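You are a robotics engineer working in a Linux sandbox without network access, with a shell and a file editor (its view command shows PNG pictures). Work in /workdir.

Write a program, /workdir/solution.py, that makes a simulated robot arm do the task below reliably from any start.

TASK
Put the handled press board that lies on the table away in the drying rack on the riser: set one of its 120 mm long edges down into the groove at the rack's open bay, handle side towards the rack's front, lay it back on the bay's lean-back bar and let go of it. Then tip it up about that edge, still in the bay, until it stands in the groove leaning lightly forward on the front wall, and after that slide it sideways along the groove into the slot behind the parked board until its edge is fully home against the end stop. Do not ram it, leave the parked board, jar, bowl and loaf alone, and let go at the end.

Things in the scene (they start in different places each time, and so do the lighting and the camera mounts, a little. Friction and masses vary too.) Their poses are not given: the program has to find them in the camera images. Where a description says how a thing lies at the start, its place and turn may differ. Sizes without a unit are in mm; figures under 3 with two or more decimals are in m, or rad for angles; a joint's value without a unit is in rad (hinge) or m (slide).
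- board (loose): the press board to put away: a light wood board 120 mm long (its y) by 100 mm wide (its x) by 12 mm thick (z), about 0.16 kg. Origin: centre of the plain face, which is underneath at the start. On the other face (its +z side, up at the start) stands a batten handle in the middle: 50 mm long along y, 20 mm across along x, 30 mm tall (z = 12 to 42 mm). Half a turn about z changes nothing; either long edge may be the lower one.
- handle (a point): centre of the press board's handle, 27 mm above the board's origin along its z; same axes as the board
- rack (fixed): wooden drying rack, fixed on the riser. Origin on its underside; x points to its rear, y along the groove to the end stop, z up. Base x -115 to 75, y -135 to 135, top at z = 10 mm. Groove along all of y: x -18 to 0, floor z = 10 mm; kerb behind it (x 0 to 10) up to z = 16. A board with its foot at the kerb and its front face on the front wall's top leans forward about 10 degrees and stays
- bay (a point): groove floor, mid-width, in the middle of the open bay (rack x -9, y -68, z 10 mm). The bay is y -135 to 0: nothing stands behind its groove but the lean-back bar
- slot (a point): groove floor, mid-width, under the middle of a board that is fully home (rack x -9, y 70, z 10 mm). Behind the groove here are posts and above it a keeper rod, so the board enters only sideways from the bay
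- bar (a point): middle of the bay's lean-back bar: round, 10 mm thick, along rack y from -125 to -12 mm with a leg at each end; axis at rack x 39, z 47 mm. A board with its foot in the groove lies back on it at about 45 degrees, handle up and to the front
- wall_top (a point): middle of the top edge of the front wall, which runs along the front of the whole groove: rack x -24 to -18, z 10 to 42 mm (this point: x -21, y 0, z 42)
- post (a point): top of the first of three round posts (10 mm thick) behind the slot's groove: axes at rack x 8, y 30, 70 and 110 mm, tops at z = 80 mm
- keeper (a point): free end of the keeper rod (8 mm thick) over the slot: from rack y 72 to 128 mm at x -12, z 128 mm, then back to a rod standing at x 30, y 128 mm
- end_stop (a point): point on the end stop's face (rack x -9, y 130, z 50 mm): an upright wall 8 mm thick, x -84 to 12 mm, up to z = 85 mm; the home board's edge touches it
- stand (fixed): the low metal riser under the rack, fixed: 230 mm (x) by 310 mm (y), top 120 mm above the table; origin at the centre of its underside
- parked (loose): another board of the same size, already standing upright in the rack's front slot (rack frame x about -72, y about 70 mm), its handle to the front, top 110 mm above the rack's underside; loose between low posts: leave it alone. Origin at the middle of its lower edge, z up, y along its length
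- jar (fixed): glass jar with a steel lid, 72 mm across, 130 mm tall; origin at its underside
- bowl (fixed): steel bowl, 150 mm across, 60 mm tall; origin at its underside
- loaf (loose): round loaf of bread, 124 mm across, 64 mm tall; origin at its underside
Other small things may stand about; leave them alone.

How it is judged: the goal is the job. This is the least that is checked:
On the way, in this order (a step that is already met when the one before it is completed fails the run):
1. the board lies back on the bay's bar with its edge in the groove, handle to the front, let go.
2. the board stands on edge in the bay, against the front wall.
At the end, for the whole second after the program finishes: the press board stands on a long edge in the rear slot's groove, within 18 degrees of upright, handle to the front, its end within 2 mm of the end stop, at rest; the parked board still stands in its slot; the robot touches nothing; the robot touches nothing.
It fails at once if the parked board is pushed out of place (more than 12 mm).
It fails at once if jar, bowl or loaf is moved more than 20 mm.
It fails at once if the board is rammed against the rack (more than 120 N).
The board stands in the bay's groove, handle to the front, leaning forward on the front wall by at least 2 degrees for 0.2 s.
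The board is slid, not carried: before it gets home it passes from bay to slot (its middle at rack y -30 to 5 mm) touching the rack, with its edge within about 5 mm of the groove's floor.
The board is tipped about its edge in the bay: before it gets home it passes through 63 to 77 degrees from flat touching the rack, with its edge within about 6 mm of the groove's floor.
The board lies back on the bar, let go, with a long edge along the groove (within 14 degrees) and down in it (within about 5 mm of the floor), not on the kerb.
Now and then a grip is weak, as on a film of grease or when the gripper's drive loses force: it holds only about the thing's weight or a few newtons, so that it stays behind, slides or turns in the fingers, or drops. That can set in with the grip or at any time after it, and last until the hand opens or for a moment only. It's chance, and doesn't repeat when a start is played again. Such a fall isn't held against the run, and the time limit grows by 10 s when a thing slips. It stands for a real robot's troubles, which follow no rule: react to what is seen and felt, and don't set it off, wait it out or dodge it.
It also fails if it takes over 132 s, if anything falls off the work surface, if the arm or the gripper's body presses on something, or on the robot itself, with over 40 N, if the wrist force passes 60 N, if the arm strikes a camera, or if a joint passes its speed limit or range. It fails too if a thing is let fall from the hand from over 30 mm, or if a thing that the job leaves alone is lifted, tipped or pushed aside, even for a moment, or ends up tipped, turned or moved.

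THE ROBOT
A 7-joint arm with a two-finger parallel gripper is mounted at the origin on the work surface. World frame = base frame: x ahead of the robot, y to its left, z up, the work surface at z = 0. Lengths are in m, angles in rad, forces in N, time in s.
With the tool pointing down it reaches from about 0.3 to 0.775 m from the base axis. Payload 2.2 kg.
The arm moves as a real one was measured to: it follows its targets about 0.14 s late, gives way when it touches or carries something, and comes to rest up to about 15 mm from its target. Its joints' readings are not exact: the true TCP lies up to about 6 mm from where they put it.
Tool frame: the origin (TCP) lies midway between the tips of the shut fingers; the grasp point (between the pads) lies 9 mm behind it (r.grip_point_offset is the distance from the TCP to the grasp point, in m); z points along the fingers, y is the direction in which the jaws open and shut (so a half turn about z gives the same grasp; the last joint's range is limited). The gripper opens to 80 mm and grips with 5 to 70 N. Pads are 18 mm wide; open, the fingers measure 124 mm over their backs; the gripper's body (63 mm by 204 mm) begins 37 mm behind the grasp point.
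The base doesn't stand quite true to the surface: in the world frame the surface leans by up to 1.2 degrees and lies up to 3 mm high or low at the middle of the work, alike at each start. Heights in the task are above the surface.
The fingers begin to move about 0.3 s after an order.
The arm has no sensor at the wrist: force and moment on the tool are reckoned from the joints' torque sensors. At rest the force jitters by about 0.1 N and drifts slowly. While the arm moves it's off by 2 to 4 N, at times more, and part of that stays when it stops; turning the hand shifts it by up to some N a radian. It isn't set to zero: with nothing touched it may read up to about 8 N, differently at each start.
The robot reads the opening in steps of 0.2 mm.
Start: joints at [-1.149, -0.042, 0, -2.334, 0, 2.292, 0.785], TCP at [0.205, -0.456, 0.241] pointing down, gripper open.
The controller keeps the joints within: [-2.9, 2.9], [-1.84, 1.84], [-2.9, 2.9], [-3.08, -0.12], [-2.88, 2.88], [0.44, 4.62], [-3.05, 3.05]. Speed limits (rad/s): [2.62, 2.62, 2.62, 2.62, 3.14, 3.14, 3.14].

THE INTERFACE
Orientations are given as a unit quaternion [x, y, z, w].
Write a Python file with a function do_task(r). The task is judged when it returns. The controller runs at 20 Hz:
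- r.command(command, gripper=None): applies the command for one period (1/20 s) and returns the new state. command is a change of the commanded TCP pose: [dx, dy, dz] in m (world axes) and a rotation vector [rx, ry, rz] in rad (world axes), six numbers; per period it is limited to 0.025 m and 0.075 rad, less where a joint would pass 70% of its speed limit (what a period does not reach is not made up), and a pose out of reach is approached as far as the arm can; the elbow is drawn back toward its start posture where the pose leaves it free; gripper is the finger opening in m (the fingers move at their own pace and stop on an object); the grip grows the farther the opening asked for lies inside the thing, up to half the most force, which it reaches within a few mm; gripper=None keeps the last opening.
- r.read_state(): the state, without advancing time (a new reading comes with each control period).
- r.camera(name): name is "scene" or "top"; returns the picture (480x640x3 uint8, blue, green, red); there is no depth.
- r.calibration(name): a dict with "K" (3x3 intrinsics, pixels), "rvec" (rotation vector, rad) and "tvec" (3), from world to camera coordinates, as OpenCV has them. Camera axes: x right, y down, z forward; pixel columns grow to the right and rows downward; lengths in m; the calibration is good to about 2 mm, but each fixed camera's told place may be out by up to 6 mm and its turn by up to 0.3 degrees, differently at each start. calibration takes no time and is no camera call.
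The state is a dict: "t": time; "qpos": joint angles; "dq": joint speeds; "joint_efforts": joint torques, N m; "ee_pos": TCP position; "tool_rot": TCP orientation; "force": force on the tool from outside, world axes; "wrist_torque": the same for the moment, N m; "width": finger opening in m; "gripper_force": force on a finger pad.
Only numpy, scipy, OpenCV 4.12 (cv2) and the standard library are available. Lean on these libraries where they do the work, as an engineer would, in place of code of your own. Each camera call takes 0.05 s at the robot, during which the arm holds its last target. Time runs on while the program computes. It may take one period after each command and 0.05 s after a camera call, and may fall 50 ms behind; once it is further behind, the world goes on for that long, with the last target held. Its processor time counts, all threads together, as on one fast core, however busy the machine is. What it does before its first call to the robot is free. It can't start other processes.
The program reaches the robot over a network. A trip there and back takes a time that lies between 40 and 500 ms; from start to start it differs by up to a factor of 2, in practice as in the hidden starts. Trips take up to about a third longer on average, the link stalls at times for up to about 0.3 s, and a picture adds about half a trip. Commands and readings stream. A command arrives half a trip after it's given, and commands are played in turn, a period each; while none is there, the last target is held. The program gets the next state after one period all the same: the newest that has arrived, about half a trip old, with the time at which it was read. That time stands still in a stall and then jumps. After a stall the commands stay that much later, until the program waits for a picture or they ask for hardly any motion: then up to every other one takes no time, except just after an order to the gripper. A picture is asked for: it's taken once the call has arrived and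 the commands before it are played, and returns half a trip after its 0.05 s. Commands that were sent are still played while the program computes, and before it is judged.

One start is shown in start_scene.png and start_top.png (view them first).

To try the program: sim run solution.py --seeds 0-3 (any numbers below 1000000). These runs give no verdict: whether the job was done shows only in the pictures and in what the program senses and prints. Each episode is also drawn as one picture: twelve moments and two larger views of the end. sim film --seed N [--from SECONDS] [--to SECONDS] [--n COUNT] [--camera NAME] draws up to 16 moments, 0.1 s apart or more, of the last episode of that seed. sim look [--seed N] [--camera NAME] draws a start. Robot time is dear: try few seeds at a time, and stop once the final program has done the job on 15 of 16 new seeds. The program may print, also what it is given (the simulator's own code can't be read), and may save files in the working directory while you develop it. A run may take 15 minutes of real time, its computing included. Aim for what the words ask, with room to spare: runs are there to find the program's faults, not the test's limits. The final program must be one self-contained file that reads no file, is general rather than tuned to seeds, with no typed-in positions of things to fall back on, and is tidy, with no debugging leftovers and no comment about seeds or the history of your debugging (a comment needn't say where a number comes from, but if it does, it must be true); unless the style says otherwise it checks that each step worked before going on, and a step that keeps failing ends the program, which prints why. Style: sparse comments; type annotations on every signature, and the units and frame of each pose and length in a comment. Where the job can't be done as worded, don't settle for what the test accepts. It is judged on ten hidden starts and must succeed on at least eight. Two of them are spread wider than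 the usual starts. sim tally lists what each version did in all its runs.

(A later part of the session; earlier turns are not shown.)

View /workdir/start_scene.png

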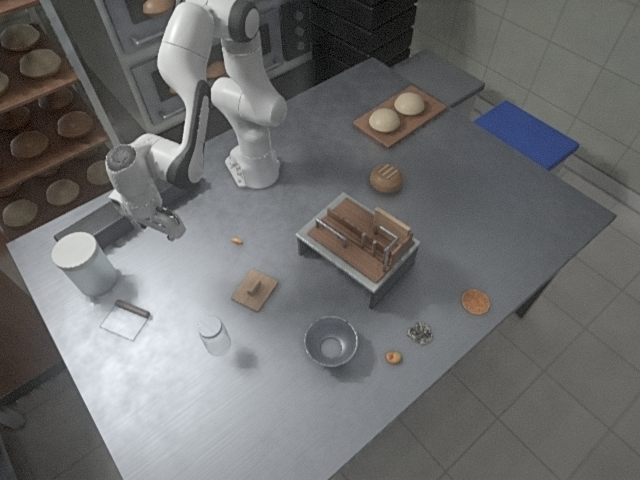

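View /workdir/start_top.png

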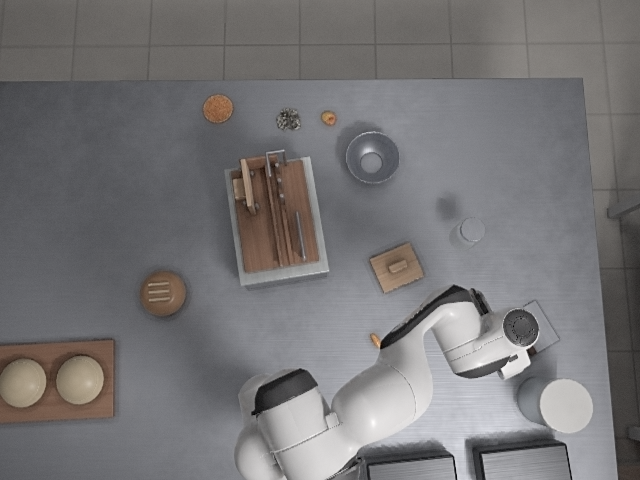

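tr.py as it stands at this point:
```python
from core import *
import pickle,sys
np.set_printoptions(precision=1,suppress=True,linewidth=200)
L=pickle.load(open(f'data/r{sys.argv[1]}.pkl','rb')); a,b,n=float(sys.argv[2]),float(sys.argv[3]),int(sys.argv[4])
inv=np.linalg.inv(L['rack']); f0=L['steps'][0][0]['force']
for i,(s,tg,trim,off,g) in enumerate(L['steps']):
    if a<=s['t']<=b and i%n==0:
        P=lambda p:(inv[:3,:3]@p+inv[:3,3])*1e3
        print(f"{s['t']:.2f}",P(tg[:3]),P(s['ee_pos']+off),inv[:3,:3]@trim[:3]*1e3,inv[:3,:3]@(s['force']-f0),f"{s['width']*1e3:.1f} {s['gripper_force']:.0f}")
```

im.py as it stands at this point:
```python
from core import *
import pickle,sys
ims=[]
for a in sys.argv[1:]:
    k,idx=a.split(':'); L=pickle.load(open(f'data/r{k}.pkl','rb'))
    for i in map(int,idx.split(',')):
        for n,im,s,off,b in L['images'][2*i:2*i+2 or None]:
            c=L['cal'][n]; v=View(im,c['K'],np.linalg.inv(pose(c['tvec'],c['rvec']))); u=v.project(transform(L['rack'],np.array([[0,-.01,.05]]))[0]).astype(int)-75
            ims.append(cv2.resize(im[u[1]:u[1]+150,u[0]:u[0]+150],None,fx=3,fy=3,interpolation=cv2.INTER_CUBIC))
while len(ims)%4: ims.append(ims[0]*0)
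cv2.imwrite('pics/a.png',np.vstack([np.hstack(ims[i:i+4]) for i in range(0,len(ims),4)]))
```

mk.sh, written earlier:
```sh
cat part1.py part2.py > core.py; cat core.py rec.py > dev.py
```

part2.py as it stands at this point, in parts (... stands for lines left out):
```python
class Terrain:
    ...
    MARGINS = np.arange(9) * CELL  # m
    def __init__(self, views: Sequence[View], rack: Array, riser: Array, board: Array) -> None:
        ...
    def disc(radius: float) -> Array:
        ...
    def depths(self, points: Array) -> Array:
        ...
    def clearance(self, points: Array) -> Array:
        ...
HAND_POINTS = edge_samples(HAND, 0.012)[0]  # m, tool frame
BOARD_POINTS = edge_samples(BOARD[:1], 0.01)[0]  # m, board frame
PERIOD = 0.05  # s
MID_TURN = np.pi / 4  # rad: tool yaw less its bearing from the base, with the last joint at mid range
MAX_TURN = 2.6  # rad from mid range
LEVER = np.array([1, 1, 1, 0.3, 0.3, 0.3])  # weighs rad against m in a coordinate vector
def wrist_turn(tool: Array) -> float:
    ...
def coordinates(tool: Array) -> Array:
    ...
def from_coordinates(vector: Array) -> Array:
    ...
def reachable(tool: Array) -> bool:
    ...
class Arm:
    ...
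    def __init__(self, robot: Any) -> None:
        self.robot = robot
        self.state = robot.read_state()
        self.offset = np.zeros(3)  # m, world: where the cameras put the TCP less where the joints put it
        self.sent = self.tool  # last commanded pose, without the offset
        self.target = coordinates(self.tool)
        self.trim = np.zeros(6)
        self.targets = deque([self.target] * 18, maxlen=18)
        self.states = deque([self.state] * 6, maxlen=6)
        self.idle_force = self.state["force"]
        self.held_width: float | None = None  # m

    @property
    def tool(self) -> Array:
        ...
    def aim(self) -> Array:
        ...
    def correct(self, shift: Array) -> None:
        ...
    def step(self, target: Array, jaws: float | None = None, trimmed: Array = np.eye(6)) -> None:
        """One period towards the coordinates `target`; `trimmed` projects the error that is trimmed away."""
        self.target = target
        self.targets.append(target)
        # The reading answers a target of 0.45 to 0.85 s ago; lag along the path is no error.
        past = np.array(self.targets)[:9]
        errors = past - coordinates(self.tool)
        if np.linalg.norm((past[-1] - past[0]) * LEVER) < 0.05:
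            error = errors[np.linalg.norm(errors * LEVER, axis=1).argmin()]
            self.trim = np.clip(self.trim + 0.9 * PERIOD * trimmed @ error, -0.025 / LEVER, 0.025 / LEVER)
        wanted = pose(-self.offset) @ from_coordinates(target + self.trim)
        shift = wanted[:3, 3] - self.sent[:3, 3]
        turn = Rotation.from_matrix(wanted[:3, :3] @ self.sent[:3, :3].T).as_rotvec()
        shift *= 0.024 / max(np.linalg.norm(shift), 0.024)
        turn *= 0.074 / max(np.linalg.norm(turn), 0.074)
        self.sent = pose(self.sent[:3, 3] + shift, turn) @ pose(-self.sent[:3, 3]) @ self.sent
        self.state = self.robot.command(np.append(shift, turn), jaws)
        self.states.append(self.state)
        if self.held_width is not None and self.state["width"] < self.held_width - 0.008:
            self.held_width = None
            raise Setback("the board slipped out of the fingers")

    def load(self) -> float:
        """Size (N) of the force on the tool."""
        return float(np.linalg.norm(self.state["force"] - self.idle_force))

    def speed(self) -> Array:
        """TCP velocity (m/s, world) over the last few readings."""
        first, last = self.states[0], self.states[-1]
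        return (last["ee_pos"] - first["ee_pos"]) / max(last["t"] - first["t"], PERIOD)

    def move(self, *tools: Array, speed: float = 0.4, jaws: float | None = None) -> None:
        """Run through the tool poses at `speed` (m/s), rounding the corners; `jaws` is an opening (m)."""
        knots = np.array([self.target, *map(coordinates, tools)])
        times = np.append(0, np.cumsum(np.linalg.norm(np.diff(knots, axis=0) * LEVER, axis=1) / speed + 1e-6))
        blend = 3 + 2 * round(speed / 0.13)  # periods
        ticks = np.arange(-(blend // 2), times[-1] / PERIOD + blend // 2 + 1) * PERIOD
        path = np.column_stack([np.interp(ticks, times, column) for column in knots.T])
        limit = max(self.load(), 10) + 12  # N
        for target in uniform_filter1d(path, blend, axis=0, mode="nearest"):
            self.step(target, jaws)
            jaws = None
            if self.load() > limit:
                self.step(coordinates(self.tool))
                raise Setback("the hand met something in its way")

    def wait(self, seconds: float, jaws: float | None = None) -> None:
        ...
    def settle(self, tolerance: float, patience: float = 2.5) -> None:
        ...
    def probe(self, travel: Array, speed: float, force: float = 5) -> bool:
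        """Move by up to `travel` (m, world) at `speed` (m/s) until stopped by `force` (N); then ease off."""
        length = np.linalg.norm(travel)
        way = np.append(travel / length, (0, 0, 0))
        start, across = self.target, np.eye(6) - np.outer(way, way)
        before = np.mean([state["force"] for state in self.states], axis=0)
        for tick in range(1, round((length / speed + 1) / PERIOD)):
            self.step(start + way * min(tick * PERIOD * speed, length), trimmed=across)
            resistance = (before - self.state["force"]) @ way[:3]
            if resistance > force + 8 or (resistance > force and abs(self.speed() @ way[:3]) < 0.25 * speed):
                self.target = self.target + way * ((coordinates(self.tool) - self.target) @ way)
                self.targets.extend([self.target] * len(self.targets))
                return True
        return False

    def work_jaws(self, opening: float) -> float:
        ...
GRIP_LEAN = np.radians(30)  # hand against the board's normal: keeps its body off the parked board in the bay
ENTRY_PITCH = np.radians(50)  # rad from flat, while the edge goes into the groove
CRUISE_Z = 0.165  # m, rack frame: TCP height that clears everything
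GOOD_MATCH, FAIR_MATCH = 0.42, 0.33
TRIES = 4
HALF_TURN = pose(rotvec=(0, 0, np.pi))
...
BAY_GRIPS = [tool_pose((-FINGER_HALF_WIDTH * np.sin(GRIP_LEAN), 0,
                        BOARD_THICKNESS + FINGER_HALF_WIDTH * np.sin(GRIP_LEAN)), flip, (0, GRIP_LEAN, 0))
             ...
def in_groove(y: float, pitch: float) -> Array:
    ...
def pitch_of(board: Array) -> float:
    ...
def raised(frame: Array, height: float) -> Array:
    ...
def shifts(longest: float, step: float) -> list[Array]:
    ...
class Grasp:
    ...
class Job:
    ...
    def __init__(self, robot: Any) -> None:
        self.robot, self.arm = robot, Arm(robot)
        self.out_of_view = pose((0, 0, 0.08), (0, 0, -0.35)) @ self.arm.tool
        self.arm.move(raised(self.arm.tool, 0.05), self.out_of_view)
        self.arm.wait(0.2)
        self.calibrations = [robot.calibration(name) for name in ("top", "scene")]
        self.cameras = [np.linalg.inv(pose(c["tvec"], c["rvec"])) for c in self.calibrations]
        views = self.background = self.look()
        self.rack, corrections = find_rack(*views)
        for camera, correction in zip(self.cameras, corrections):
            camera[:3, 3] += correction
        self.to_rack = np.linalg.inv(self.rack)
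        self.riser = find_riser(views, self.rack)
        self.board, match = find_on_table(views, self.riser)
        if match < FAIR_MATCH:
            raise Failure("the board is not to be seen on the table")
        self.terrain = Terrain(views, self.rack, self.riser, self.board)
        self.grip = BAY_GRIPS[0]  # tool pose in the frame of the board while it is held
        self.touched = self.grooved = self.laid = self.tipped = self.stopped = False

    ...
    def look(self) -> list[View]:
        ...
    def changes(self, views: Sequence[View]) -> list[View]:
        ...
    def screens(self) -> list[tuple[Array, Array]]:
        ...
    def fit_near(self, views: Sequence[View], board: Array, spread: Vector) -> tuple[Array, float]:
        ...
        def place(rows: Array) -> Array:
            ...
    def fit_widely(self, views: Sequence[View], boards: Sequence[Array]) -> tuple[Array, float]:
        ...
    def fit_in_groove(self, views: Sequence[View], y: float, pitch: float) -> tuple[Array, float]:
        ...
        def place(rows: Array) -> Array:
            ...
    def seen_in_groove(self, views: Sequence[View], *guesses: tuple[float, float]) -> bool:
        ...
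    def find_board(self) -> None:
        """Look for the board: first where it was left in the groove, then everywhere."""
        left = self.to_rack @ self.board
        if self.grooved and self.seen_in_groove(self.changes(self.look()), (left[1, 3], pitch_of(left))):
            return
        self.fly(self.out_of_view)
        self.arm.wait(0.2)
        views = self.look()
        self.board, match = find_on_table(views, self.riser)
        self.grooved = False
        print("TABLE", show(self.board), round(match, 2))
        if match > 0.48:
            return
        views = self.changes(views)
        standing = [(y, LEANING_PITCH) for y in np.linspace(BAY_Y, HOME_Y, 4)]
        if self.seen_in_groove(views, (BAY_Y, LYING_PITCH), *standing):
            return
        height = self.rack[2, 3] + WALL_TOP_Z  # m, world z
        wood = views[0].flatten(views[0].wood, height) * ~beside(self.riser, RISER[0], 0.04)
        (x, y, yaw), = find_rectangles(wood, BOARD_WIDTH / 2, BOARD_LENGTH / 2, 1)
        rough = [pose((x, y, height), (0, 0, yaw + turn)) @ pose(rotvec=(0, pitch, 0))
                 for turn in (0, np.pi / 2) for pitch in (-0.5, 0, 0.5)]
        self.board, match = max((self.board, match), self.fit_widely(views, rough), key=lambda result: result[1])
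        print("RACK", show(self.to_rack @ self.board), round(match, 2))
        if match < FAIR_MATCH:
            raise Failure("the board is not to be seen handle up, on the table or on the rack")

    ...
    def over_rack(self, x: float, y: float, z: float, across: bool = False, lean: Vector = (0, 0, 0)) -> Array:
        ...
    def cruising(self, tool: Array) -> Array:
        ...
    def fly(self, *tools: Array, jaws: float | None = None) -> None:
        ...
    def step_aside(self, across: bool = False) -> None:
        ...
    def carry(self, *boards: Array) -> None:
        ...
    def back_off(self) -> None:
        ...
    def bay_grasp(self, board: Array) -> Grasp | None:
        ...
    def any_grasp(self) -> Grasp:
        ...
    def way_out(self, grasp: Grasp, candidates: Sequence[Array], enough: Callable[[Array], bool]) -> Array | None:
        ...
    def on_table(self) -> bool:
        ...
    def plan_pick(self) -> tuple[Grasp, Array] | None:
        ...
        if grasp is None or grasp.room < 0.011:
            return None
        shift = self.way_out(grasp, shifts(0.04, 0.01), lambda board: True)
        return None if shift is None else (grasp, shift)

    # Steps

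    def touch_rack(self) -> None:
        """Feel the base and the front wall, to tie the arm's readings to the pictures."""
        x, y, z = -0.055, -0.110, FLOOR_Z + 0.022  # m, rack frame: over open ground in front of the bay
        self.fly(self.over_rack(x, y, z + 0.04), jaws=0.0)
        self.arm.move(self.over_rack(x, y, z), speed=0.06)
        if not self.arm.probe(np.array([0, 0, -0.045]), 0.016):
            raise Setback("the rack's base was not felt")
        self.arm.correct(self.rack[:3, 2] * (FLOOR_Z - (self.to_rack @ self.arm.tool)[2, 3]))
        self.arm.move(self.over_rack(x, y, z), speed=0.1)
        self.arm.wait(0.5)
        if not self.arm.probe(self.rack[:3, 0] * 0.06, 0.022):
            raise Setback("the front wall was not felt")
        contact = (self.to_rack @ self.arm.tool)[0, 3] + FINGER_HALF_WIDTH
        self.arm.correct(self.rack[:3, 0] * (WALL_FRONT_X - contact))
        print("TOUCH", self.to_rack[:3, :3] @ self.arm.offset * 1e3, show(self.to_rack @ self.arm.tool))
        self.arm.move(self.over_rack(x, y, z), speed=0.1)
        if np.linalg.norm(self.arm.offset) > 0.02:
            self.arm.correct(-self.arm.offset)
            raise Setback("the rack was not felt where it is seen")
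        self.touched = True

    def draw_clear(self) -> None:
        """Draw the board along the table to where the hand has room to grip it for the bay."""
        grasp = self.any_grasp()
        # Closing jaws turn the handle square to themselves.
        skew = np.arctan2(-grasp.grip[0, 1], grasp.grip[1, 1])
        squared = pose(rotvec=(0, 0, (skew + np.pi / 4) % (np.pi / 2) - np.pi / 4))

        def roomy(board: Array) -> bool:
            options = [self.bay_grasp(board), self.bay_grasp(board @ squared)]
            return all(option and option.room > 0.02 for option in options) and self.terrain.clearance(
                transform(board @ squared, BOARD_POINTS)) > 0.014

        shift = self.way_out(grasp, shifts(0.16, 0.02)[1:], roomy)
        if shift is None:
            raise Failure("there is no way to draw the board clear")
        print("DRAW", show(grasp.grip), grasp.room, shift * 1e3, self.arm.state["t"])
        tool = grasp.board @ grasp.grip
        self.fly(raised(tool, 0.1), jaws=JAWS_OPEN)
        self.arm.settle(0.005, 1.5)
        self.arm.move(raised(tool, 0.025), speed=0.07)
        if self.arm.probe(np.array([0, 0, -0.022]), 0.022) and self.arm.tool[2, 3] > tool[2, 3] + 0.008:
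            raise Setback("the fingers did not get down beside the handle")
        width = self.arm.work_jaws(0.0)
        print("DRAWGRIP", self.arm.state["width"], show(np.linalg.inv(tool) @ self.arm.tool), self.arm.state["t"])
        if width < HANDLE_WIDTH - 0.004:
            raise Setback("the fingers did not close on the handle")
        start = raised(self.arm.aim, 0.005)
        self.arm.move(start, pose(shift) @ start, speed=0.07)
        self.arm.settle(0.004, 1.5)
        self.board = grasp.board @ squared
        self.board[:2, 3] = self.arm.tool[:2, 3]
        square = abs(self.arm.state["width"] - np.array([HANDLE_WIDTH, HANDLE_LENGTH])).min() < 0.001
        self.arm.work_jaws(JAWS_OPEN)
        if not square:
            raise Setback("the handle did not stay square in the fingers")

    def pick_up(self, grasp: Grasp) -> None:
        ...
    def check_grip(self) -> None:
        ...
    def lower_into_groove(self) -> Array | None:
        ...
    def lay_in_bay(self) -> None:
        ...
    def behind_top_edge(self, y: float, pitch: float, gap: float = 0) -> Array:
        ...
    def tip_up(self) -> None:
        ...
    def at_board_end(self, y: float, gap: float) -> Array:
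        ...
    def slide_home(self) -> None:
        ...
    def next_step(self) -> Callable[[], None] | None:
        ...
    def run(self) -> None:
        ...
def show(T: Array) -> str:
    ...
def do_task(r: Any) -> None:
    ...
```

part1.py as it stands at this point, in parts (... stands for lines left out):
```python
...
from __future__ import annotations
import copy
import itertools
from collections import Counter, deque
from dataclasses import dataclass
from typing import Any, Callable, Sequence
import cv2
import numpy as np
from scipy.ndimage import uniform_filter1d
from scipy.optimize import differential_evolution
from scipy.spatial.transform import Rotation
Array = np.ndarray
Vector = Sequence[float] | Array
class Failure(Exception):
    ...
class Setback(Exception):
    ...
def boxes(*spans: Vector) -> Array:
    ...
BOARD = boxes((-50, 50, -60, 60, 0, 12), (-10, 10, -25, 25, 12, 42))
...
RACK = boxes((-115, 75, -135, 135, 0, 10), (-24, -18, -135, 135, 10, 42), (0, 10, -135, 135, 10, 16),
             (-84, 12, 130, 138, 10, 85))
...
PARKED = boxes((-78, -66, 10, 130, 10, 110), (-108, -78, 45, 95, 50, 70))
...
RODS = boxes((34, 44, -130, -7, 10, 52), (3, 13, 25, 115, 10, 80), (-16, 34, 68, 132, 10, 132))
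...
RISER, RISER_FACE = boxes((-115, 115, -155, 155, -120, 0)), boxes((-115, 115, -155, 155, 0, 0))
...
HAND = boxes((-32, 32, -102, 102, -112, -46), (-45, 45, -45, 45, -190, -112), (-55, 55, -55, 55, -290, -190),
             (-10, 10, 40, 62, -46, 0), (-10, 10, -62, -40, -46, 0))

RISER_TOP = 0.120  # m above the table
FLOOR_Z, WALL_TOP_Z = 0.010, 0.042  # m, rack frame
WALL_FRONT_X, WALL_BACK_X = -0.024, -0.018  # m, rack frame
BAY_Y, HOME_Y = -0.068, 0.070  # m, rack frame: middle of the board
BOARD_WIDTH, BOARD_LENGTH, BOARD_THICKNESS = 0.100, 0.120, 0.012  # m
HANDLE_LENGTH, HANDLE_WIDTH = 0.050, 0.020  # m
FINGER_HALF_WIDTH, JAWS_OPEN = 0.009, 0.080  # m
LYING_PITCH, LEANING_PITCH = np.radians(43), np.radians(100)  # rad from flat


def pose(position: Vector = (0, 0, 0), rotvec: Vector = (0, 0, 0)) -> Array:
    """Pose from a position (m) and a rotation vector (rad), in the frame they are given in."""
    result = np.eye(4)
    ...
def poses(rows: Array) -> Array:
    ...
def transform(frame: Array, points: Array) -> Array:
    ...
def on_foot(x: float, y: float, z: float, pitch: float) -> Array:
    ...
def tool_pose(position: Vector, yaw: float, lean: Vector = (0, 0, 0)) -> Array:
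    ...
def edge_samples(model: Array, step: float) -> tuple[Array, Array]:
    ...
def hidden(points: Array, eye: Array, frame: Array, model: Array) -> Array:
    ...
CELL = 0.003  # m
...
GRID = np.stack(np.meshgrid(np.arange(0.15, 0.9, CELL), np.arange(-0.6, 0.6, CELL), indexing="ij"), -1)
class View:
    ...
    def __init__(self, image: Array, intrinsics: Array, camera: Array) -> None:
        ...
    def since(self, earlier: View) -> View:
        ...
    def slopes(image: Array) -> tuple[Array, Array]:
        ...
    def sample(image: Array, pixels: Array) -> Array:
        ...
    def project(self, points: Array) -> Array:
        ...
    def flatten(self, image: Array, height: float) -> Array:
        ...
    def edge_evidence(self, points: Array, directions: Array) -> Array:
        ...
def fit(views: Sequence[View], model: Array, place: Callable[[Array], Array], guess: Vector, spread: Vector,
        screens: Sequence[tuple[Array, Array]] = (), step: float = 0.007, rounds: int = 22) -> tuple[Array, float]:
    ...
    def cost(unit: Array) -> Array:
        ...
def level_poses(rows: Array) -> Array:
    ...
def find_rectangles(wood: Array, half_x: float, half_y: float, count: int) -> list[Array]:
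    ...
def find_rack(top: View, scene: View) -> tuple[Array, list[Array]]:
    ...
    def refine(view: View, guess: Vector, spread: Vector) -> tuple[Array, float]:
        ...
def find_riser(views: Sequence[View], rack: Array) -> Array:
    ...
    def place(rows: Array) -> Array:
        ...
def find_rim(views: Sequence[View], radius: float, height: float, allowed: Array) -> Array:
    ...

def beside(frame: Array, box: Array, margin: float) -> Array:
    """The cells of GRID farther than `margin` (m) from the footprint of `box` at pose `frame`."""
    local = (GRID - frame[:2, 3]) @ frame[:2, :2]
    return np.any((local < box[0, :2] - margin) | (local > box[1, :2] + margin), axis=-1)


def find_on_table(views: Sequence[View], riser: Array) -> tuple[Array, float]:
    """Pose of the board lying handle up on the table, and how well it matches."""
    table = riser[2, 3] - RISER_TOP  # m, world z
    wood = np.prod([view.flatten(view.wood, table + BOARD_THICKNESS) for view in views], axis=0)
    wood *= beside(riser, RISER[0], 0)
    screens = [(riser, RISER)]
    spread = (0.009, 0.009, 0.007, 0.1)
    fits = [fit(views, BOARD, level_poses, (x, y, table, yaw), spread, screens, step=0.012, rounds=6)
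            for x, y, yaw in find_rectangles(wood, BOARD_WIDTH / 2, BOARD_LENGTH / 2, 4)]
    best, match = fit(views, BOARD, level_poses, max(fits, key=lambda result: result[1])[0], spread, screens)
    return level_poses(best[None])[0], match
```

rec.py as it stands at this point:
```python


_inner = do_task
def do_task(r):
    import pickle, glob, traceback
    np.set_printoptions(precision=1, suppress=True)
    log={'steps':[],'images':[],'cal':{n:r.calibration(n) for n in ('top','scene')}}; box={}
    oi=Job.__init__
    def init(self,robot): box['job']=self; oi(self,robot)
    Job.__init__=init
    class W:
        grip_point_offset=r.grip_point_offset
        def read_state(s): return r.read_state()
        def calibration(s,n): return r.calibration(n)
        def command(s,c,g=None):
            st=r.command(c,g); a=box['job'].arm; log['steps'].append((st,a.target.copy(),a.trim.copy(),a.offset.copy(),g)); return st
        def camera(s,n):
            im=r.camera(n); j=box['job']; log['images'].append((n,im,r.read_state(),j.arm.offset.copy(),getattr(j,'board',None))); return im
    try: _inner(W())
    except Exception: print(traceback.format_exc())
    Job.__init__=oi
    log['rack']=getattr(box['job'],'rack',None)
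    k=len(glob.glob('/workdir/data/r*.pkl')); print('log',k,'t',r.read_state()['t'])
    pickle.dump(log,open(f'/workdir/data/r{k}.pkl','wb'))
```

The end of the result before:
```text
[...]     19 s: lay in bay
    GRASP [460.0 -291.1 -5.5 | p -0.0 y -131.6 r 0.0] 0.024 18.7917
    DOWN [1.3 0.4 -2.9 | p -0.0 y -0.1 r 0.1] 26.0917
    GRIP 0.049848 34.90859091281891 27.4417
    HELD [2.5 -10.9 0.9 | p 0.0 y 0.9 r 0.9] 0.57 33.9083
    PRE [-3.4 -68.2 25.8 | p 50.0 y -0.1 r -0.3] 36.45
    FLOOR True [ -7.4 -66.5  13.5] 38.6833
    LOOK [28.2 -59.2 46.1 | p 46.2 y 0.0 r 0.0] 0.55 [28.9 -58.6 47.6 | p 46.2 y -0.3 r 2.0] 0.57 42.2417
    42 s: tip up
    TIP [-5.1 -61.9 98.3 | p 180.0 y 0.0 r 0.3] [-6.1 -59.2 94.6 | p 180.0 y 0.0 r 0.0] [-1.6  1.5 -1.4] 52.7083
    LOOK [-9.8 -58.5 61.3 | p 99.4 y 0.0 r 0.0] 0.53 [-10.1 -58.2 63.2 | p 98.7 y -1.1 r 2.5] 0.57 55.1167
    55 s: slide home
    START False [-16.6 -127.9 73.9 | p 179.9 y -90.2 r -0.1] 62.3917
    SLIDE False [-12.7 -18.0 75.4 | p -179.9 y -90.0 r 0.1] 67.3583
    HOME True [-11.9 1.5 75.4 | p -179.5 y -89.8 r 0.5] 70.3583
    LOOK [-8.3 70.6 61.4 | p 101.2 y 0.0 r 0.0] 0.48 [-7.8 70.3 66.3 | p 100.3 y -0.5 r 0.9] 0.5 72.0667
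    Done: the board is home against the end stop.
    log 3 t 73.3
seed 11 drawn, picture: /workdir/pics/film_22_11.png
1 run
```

```bash
cd /workdir; python3 tr.py 3 0 19 5; sim film --seed 0 --from 72 --to 120 --n 16;  python3 im.py 2:1 3:1; ls data
```

```text
0.00 [ 511.4 -204.5  121.4] [ 511.4 -204.5  121.4] [0. 0. 0.] [0. 0. 0.] 80.6 0
0.13 [ 515.  -212.3  146.2] [ 511.4 -204.5  121.4] [-0. -0. -0.] [-0.1  0.1  0. ] 80.6 0
0.38 [ 536.5 -259.3  180.7] [ 511.4 -204.6  121.4] [-0. -0. -0.] [-0.1  0.   0.1] 80.6 0
0.65 [ 568.4 -329.2  195.1] [ 515.  -210.1  135.6] [-0.1  0.1  0.1] [-1.   1.6 -1.4] 80.6 0
0.89 [ 583.2 -361.6  201.2] [ 537.9 -254.4  171.3] [-0.2  0.2  0.3] [-0.4  0.9  0.9] 80.6 0
1.13 [ 583.8 -362.9  201.4] [ 568.4 -326.   189.7] [-0.2  0.2  0.3] [-1.5 -1.4 -0.2] 80.6 0
3.33 [ 571.  -357.8  200.7] [ 581.3 -359.3  196.1] [-0.2  0.2  0.3] [ 1.2 -1.2  1.2] 80.6 0
3.58 [ 526.1 -340.   198.1] [ 581.1 -359.   196. ] [-0.1  0.3  1.1] [ 1.6 -1.3  1.3] 80.6 0
3.72 [ 468.3 -317.2  194.8] [ 579.3 -355.9  195.8] [-0.  -0.5  2.3] [ 1.2 -2.4  0.5] 80.6 0
4.09 [ 410.6 -294.3  191.5] [ 540.  -334.5  193.6] [ 0.  -0.7  2.6] [ 0.8 -0.1  1. ] 48.1 0
4.33 [ 352.9 -271.5  188.3] [ 513.2 -326.5  194.1] [ 0.  -0.7  2.6] [ 4.5 -0.9  0.4] 24.8 0
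4.53 [ 295.1 -248.6  185. ] [ 467.5 -305.5  191.7] [ 0.  -0.7  2.6] [0.4 1.  1.5] 4.0 0
4.82 [ 237.4 -225.7  181.7] [ 399.4 -280.4  190.2] [ 0.  -0.7  2.6] [0.9 1.  0.2] 0.5 0
5.08 [ 179.6 -202.9  178.4] [ 336.6 -257.2  187. ] [ 0.  -0.7  2.6] [ 2.3 -0.2  0.5] 0.5 0
5.34 [ 121.9 -180.   175.1] [ 275.5 -233.4  183.9] [ 0.  -0.7  2.6] [ 1.5 -0.   0.6] 0.5 0
5.58 [  64.1 -157.2  171.8] [ 220.4 -212.3  181.1] [ 0.  -0.7  2.6] [1.1 1.4 0.6] 0.5 0
5.84 [   6.4 -134.3  168.5] [ 157.1 -192.3  179.2] [ 0.  -0.7  2.6] [0.5 2.  0.6] 0.5 0
6.08 [ -40.1 -115.9  146.4] [ 102.4 -177.8  177.1] [ 0.  -0.7  2.6] [-1.  -0.4  1.2] 0.5 0
6.33 [ -55.  -110.    93.9] [  47.  -158.1  174.6] [ 0.  -0.7  2.6] [-0.1  1.6 -0.5] 0.5 0
6.58 [ -55. -110.   72.] [  -9.7 -135.2  169.4] [ 0.  -0.7  2.6] [-1.9  1.9  1.8] 0.5 0
6.82 [ -55. -110.   60.] [ -44.9 -119.7  135.6] [ 0.  -0.7  2.6] [-4.8  0.6  0.1] 0.5 0
7.08 [ -55. -110.   45.] [ -54.5 -111.4   83.8] [-0.  -0.6  2.7] [-2.7  1.3  1.2] 0.5 0
7.33 [ -55.  -110.    32.3] [ -54.8 -110.    69.4] [-0.1 -0.4  2.7] [-2.3  0.7  2.6] 0.5 0
7.53 [ -55.  -110.    28.8] [ -54.7 -110.    63.1] [-0.1 -0.4  2.7] [-1.5  1.2  2.2] 0.5 0
7.83 [ -55.  -110.    24.8] [ -54.  -110.2   45.7] [-0.3 -0.4  2.7] [-1.5  2.7  0.4] 0.5 0
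8.09 [ -55.  -110.    20.8] [ -54.  -109.5   35.1] [-0.5 -0.4  2.7] [-2.3  1.5  1.8] 0.5 0
8.32 [ -55.  -110.    16.8] [ -54.4 -109.1   32.5] [-0.7 -0.5  2.7] [-0.7  2.3  1.9] 0.5 0
8.59 [ -55.  -110.    12.8] [ -54.6 -109.2   28.7] [-0.8 -0.7  2.7] [-1.9  0.6  1.1] 0.5 0
8.83 [ -55.  -110.     8.8] [ -54.8 -109.1   24.7] [-0.9 -0.9  2.7] [-1.6  0.5  1.2] 0.5 0
9.08 [ -55.  -110.     4.8] [ -55.  -109.2   20.7] [-0.9 -1.1  2.7] [-1.2  0.5  1.9] 0.5 0
9.33 [ -55.  -110.     0.8] [ -55.  -109.4   16.7] [-0.9 -1.3  2.7] [-1.7  1.1  2.5] 0.5 0
9.59 [ -55.  -110.    -3.2] [ -55.1 -109.4   14.3] [-0.9 -1.4  2.7] [-0.3 -4.4 10.6] 0.5 4
9.83 [ -55. -110.   11.] [ -55.1 -109.4    9.9] [-0.9 -1.5  2.7] [-0.  -6.4 15.6] 0.5 7
10.03 [ -55.  -110.    27.8] [ -55.1 -109.4    9.8] [-0.9 -1.7  2.7] [ 0.9 -9.7 21. ] 0.5 9
10.33 [ -55.1 -109.4    9.8] [ -55.1 -109.4   10. ] [-0.9 -1.7  2.7] [-1.9 -2.3  7. ] 0.5 2
10.57 [ -55.1 -109.4    9.8] [ -54.9 -109.9   11. ] [-0.9 -1.7  2.7] [-2.3 -0.1  0.9] 0.5 0
10.82 [ -55.1 -109.4    9.8] [ -55.3 -108.3   19.5] [-0.8 -1.8  2.7] [-1.8  1.7  0.1] 0.5 0
11.08 [ -55.1 -109.4   43.1] [ -55.  -109.8   14.9] [-0.8 -2.   1.6] [-0.5  2.1  1.7] 0.5 0
11.32 [ -55.1 -109.4  121.5] [ -54.9 -109.8   14.5] [-0.9 -1.9  0.7] [-0.8  1.9  1.5] 0.5 0
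11.59 [ -55.1 -109.4  163.3] [ -55.  -109.9   15.7] [-0.9 -1.8  1.1] [-0.7  1.3 -1. ] 0.5 0
11.83 [ -55.1 -109.6  152.3] [ -55.6 -105.9   56.8] [-0.9 -1.8  1.1] [-1.9  2.3 -1.8] 0.5 0
12.07 [ -55.  -109.9  102.3] [ -56.1 -103.6  136.1] [-0.9 -1.8  1.1] [-3.8  1.5  1.1] 0.5 0
12.34 [ -55. -110.   72.] [ -54.7 -107.6  164.1] [-0.9 -2.4  0.9] [-1.9  2.3  0.4] 0.5 0
12.53 [ -55. -110.   63.] [ -53.7 -109.7  148.7] [-0.9 -2.5  0.9] [-1.8  0.8  2.3] 0.5 0
12.83 [ -55. -110.   48.] [ -52.9 -112.4   88.4] [-0.9 -2.5  0.9] [-1.8  0.6  1.3] 0.5 0
13.08 [ -55.  -110.    33.7] [ -53.1 -112.2   68.7] [-1.4 -1.9  1.3] [-3.6  0.7  1.2] 0.5 0
13.34 [ -55.  -110.    29.6] [ -53.8 -111.2   60.9] [-1.8 -1.5  1.4] [-2.5  0.4  1.8] 0.5 0
13.56 [ -55.  -110.    25.6] [ -53.9 -111.6   47.9] [-2.1 -1.2  1.4] [-2.6  0.4  1.2] 0.5 0
13.84 [ -55.  -110.    21.6] [ -54.4 -111.    34.5] [-2.3 -0.9  1.4] [-2.1  0.1  0.1] 0.5 0
14.06 [ -55.  -110.    17.6] [ -54.7 -110.6   31.5] [-2.4 -0.7  1.4] [-2.4  0.5  0.8] 0.5 0
14.33 [ -55.  -110.    13.6] [ -55.  -110.    28.2] [-2.4 -0.6  1.4] [-2.9  0.4  1.8] 0.5 0
14.57 [ -55.  -110.     9.6] [ -55.2 -109.6   24.3] [-2.4 -0.7  1.4] [-1.3  1.2  2.4] 0.5 0
14.81 [ -55.  -110.     5.6] [ -55.5 -109.2   20.4] [-2.3 -0.8  1.4] [-2.3  1.1  3.7] 0.5 0
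15.07 [ -55.  -110.     1.6] [ -55.6 -108.9   16.2] [-2.2 -1.   1.4] [-2.5  0.9  3.3] 0.5 0
15.32 [ -55.  -110.    -2.4] [ -55.7 -108.9   12.2] [-2.1 -1.2  1.4] [-2.3  1.1  3. ] 0.5 0
15.58 [ -55. -110.   11.] [ -55.7 -108.8   10. ] [-1.9 -1.5  1.4] [-0.8 -4.1 11.7] 0.5 5
15.83 [ -55.  -110.    27.8] [ -55.7 -108.9    9.9] [-1.7 -1.8  1.4] [ 0.6 -6.  17. ] 0.5 7
16.09 [ -55. -110.   32.] [ -55.7 -108.8   10. ] [-1.6 -1.9  1.4] [-1.2 -2.4  7.6] 0.5 2
16.33 [ -55. -110.   32.] [ -55.5 -109.1   10.9] [-1.6 -1.9  1.4] [-2.8  1.7  1.5] 0.5 0
16.58 [ -52.8 -110.    32. ] [ -55.3 -108.8   21.9] [-1.6 -2.   1.4] [-2.1  0.8 -1.1] 0.5 0
16.83 [ -47.3 -110.    32. ] [ -55.5 -108.5   26.1] [-1.6 -2.3  2.6] [-1.9  0.3 -0.7] 0.5 0
17.08 [ -41.8 -110.    32. ] [ -53.6 -108.1   25.9] [-1.6 -2.7  3.9] [-2.4  0.1 -0. ] 0.5 0
17.32 [ -36.3 -110.    32. ] [ -49.9 -107.3   26.1] [-1.6 -3.2  5.3] [-1.5 -0.4 -0.8] 0.5 0
17.59 [ -30.8 -110.    32. ] [ -45.8 -106.4   28. ] [-1.6 -3.8  6.5] [-3.   2.5 -1.2] 0.5 0
17.82 [ -25.3 -110.    32. ] [ -42.4 -106.1   29.6] [-1.6 -4.7  7.2] [-3.4  2.7 -0.7] 0.5 0
18.07 [ -19.8 -110.    32. ] [ -38.  -107.1   30.8] [-1.6 -5.5  7.6] [-3.2  2.7 -0.8] 0.5 0
18.32 [ -33. -110.   32.] [ -33.  -107.3   31. ] [-1.6 -6.1  7.9] [-8.3  4.5 -4.1] 0.5 3
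18.54 [ -47.4 -110.    32. ] [ -32.9 -107.4   31. ] [-1.6 -6.7  8.1] [-10.7   5.5  -5.3] 0.5 4
18.82 [ -55. -110.   32.] [ -35.5 -108.2   31.6] [-1.6 -7.3  8.3] [-2.7  1.1  0.1] 0.5 0
picture: /workdir/pics/part_1_0.png
e1.pkl
g0.pkl
g1.pkl
g10.pkl
g11.pkl
g12.pkl
g13.pkl
g14.pkl
g15.pkl
g2.pkl
g3.pkl
g4.pkl
g5.pkl
g6.pkl
g7.pkl
g8.pkl
g9.pkl
r0.pkl
r1.pkl
r2.pkl
r3.pkl
scenes.pkl
```

View /workdir/pics/part_1_0.png

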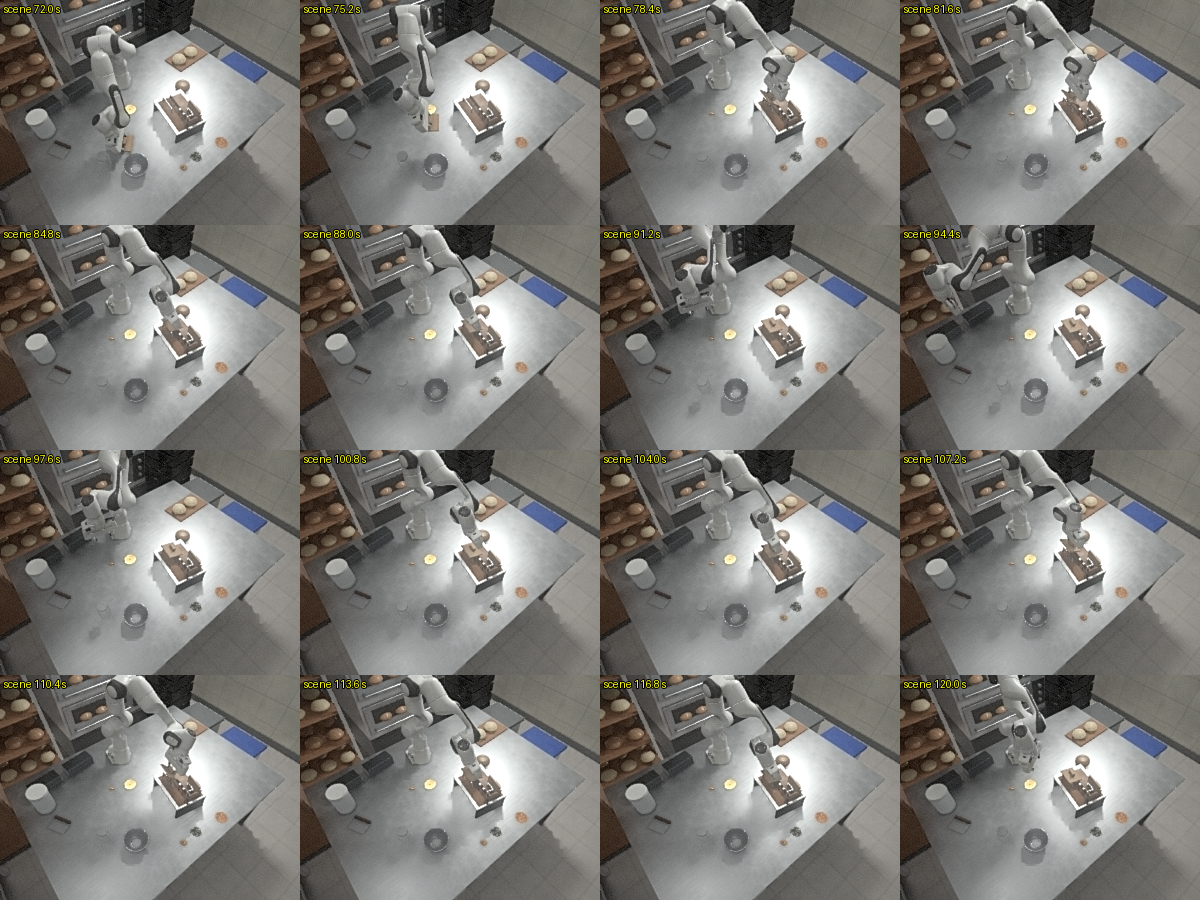

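```bash
cd /workdir; python3 - <<'E'
s=open('part2.py').read()
def rep(a,b,n=1):
    global s
    assert s.count(a)>=1,a
    s=s.replace(a,b)
rep("        self.held_width: float | None = None  # m\n","        self.held_width: float | None = None  # m\n        self.easing = 0  # periods until the force of the last wanted contact has died away\n")
rep("        self.states.append(self.state)\n","        self.states.append(self.state)\n        self.easing -= 1\n")
rep("        limit = max(self.load(), 10) + 12  # N\n","")
rep("""            if self.load() > limit:
                self.step(coordinates(self.tool))
""","""            if self.easing < 0 and np.linalg.norm(self.state["force"] - self.idle_force) > 18:
                self.give_way(coordinates(self.tool))
""")
a=s.index("    def load(self)"); b=s.index("    def speed(self)")
s=s[:a]+'''    def give_way(self, target: Array) -> None:
        """After a contact, aim at the coordinates `target` instead."""
        self.target, self.easing = target, 25
        self.targets.extend([target] * len(self.targets))

'''+s[b:]
rep("""                self.target = self.target + way * ((coordinates(self.tool) - self.target) @ way)
                self.targets.extend([self.target] * len(self.targets))
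""","""                self.give_way(self.target + way * ((coordinates(self.tool) - self.target) @ way))
""")
rep("start = raised(self.arm.aim, 0.005)","start = raised(self.arm.aim, self.arm.tool[2, 3] - self.arm.aim[2, 3] + 0.007)")
a=s.index("    def touch_rack"); b=s.index("    def draw_clear")
s=s[:a]+'''    def feel(self, axis: int, travel: float, speed: float, contact: float) -> None:
        """Probe along a rack axis by `travel` (m) at `speed` (m/s); a stop puts the TCP at rack `contact` (m)."""
        way = self.rack[:3, axis]
        if not self.arm.probe(way * travel, speed):
            raise Setback("the rack was not felt")
        error = contact - (self.to_rack @ self.arm.tool)[axis, 3]
        print("TOUCH", axis, round(error * 1e3, 1), show(self.to_rack @ self.arm.tool), self.arm.state["t"])
        if abs(error) > 0.022:
            raise Setback("the rack was not felt where it is seen")
        self.arm.correct(way * error)

    def touch_rack(self) -> None:
        """Feel the base, the front wall and the wall's end, to tie the arm's readings to the pictures."""
        x, y, z = -0.052, -0.112, FLOOR_Z + 0.02  # m, rack frame: over open ground in front of the bay
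        self.fly(self.over_rack(x, y, z + 0.04), jaws=0.0)
        self.arm.move(self.over_rack(x, y, z), speed=0.06)
        self.feel(2, -0.04, 0.014, FLOOR_Z)
        self.arm.move(self.over_rack(x, y, z), speed=0.1)
        self.arm.wait(0.6)
        self.feel(0, 0.055, 0.022, WALL_FRONT_X - FINGER_HALF_WIDTH)
        wall_end, wall_middle = RACK[1, 0, 1], RACK[1, :, 0].mean()  # m, rack frame
        clear = wall_end - 0.035
        self.arm.move(self.over_rack(x, y, z), self.over_rack(x, clear, z), self.over_rack(wall_middle, clear, z),
                      speed=0.12)
        self.arm.wait(0.3)
        self.feel(1, 0.06, 0.022, wall_end - FINGERTIP_THICKNESS)
        self.arm.move(self.over_rack(wall_middle, clear + 0.01, z), speed=0.1)
        self.touched = True

'''+s[b:]
rep("        self.board, match = find_on_table(views, self.riser)\n        if match < FAIR","        self.board, match = find_on_table(views, self.riser, beside(self.riser, RISER[0], 0))\n        if match < FAIR")
rep("find_on_table(views, self.riser)","find_on_table(views, self.riser, self.terrain.grown[0] < -0.5)")
open('part2.py','w').write(s)
s=open('part1.py').read()
rep("FINGER_HALF_WIDTH, JAWS_OPEN = 0.009, 0.080  # m","FINGER_HALF_WIDTH, FINGERTIP_THICKNESS, JAWS_OPEN = 0.009, 0.010, 0.080  # m")
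rep("riser: Array) -> tuple[Array, float]:\n    \"\"\"Pose of the board lying handle up on the table, and","riser: Array, allowed: Array) -> tuple[Array, float]:\n    \"\"\"Pose of the board lying handle up on the `allowed` cells of the table, and")
rep("    wood *= beside(riser, RISER[0], 0)\n","")
rep("find_rectangles(wood, BOARD_WIDTH","find_rectangles(wood * allowed, BOARD_WIDTH")
rep("""    return level_poses(best[None])[0], match
""","""    # From above, an error in the table's height hardly matters.
    best, _ = fit(views[:1], BOARD, level_poses, (*best[:2], table, best[3]), (0.005, 0.005, 0, 0.03), screens)
    return level_poses(best[None])[0], match
""")
open('part1.py','w').write(s)
s=open('rec.py').read()
rep("except Exception: print","except BaseException: print")
rep("print('log',k,'t',r.read_state()['t'])","print('log',k)")
rep("getattr(j,'board',None))); return im","dict(board=getattr(j,'board',None),grip=getattr(j,'grip',None),aim=j.arm.aim,held=j.arm.held_width,cams=[c.copy() for c in j.cameras]))); return im")
rep("            st=r.command(c,g);","            if log['steps'] and log['steps'][-1][0]['t']>128: raise RuntimeError('late')\n            st=r.command(c,g);")
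open('rec.py','w').write(s)
E
sh mk.sh; sim run dev.py --seeds 0;  sim run dev.py --seeds 9
```

```text
seed 0: ran (93.21 s, 1.97 s of it while the program computed)
  peaks (forces smoothed over 0.04 s; joint_speed as a share of its limit): {'wrist_N': 18.2, 'joint_speed': 0.53}
  printed:
    1 s: touch rack
    TOUCH 2 -5.9 [-52.3 -111.3 15.9 | p -179.9 y 0.1 r 0.1] 10.0833
    TOUCH 0 -3.6 [-29.4 -107.9 29.9 | p -179.6 y -0.4 r 0.1] 13.25
    TOUCH 1 -1.6 [-20.7 -143.4 32.1 | p 179.4 y -0.1 r 0.1] 17.7333
    18 s: draw clear
    DRAW [0.0 0.0 26.0 | p 180.0 y 90.0 r 0.0] 0.024 [-20.   34.6   0. ] 18.2083
    DRAWGRIP 0.019096000000000002 [2.5 -0.1 -9.0 | p -0.1 y -0.1 r -0.2] 28.2
    32 s: lay in bay
    GRASP [439.3 -310.5 0.0 | p -0.0 y -135.4 r 0.0] 0.018000000000000002 32.4083
    DOWN [-2.8 0.7 4.1 | p -0.2 y -0.5 r -0.0] 40.4083
    GRIP 0.049848 35.473189245094545 41.8333
    HELD [-11.0 -2.9 -5.1 | p -2.4 y 1.1 r -0.8] 0.34 49.0833
    HELD2 [-11.0 -2.9 -5.1 | p -2.4 y 1.1 r -0.8] 0.34 49.0833
    PRE [-2.8 -68.9 23.7 | p 50.1 y -0.1 r -0.4] 51.2833
    FLOOR False [-10.5 -66.4   2.4] 54.75
    LOOK [29.5 -62.0 44.7 | p 43.9 y -0.0 r 0.0] 0.34 [28.8 -61.4 40.6 | p 43.9 y 0.0 r 3.3] 0.35 58.475
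    58 s: tip up
    TIP [-6.3 -63.9 96.1 | p -179.9 y 0.1 r 0.0] [-6.1 -62.0 94.6 | p 180.0 y -0.0 r -0.0] [10.8 -4.5 -1. ] 69.5833
    LOOK [-7.7 -61.1 61.4 | p 101.1 y -0.0 r 0.0] 0.36 [-8.6 -60.5 62.7 | p 99.7 y 0.0 r 1.5] 0.36 71.9917
    72 s: slide home
    START False [-14.8 -130.8 74.2 | p 179.9 y -90.8 r -0.2] 79.65
    SLIDE False [-10.3 -17.0 76.0 | p -179.7 y -90.0 r 0.3] 84.6833
    HOME True [-11.7 2.5 76.2 | p -179.9 y -89.9 r 0.2] 87.9583
    LOOK [-7.0 69.9 61.3 | p 99.4 y -0.0 r 0.0] 0.39 [-7.0 70.5 62.2 | p 99.3 y 0.7 r 1.3] 0.4 89.6667
    Done: the board is home against the end stop.
    log 4
seed 0 drawn, picture: /workdir/pics/film_23_0.png
1 run
seed 9: ran (78.88 s, 2.05 s of it while the program computed)
  peaks (forces smoothed over 0.04 s; joint_speed as a share of its limit): {'wrist_N': 16.9, 'joint_speed': 0.72}
  printed:
    1 s: touch rack
    TOUCH 2 -5.8 [-52.3 -111.4 15.8 | p -179.9 y -0.0 r 0.1] 10.0917
    TOUCH 0 -6.0 [-27.0 -108.3 30.0 | p -180.0 y -0.2 r -0.1] 13.3667
    TOUCH 1 1.3 [-20.9 -146.3 32.4 | p 179.5 y -0.1 r 0.2] 17.6083
    18 s: lay in bay
    GRASP [395.7 -155.9 0.0 | p -0.0 y -163.9 r 0.0] 0.024 18.075
    DOWN [6.5 0.0 -9.2 | p -0.3 y -0.2 r 0.1] 27.2
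    GRIP 0.049600000000000005 34.999648332595825 28.6333
    HELD [6.9 -5.8 -7.0 | p -1.2 y -0.2 r 0.4] 0.42 36.3917
    HELD2 [-0.5 -0.6 -10.8 | p -1.3 y -6.7 r 4.3] 0.47 36.3917
    PRE [-2.9 -68.9 28.3 | p 50.0 y -0.1 r -0.1] 39.4583
    FLOOR True [ -6.5 -67.2  16.5] 41.55
    LOOK [28.8 -65.0 45.6 | p 45.5 y 0.0 r 0.0] 0.45 [29.0 -64.2 48.0 | p 45.8 y 0.5 r 5.2] 0.47 45.1667
    45 s: tip up
    TIP [-5.7 -66.9 96.8 | p 180.0 y 0.1 r 0.1] [-6.1 -65.0 94.6 | p -180.0 y -0.0 r 0.0] [-0.3 -3.7 -0.7] 55.8833
    LOOK [-8.8 -62.9 61.3 | p 100.4 y 0.0 r 0.0] 0.49 [-9.8 -62.0 58.4 | p 99.8 y -1.2 r 2.4] 0.51 58.275
    58 s: slide home
    START False [-16.0 -130.6 75.4 | p -180.0 y -90.1 r -0.0] 65.8417
    SLIDE False [-11.6 -18.3 77.6 | p -179.9 y -90.0 r 0.1] 70.9833
    HOME True [-11.4 4.7 78.2 | p -179.8 y -89.9 r 0.2] 74.2
    LOOK [-6.3 69.6 61.4 | p 102.7 y 0.0 r 0.0] 0.52 [-7.1 69.9 59.9 | p 103.0 y 0.2 r 1.3] 0.53 75.8667
    Done: the board is home against the end stop.
    log 5
seed 9 drawn, picture: /workdir/pics/film_24_9.png
1 run
```

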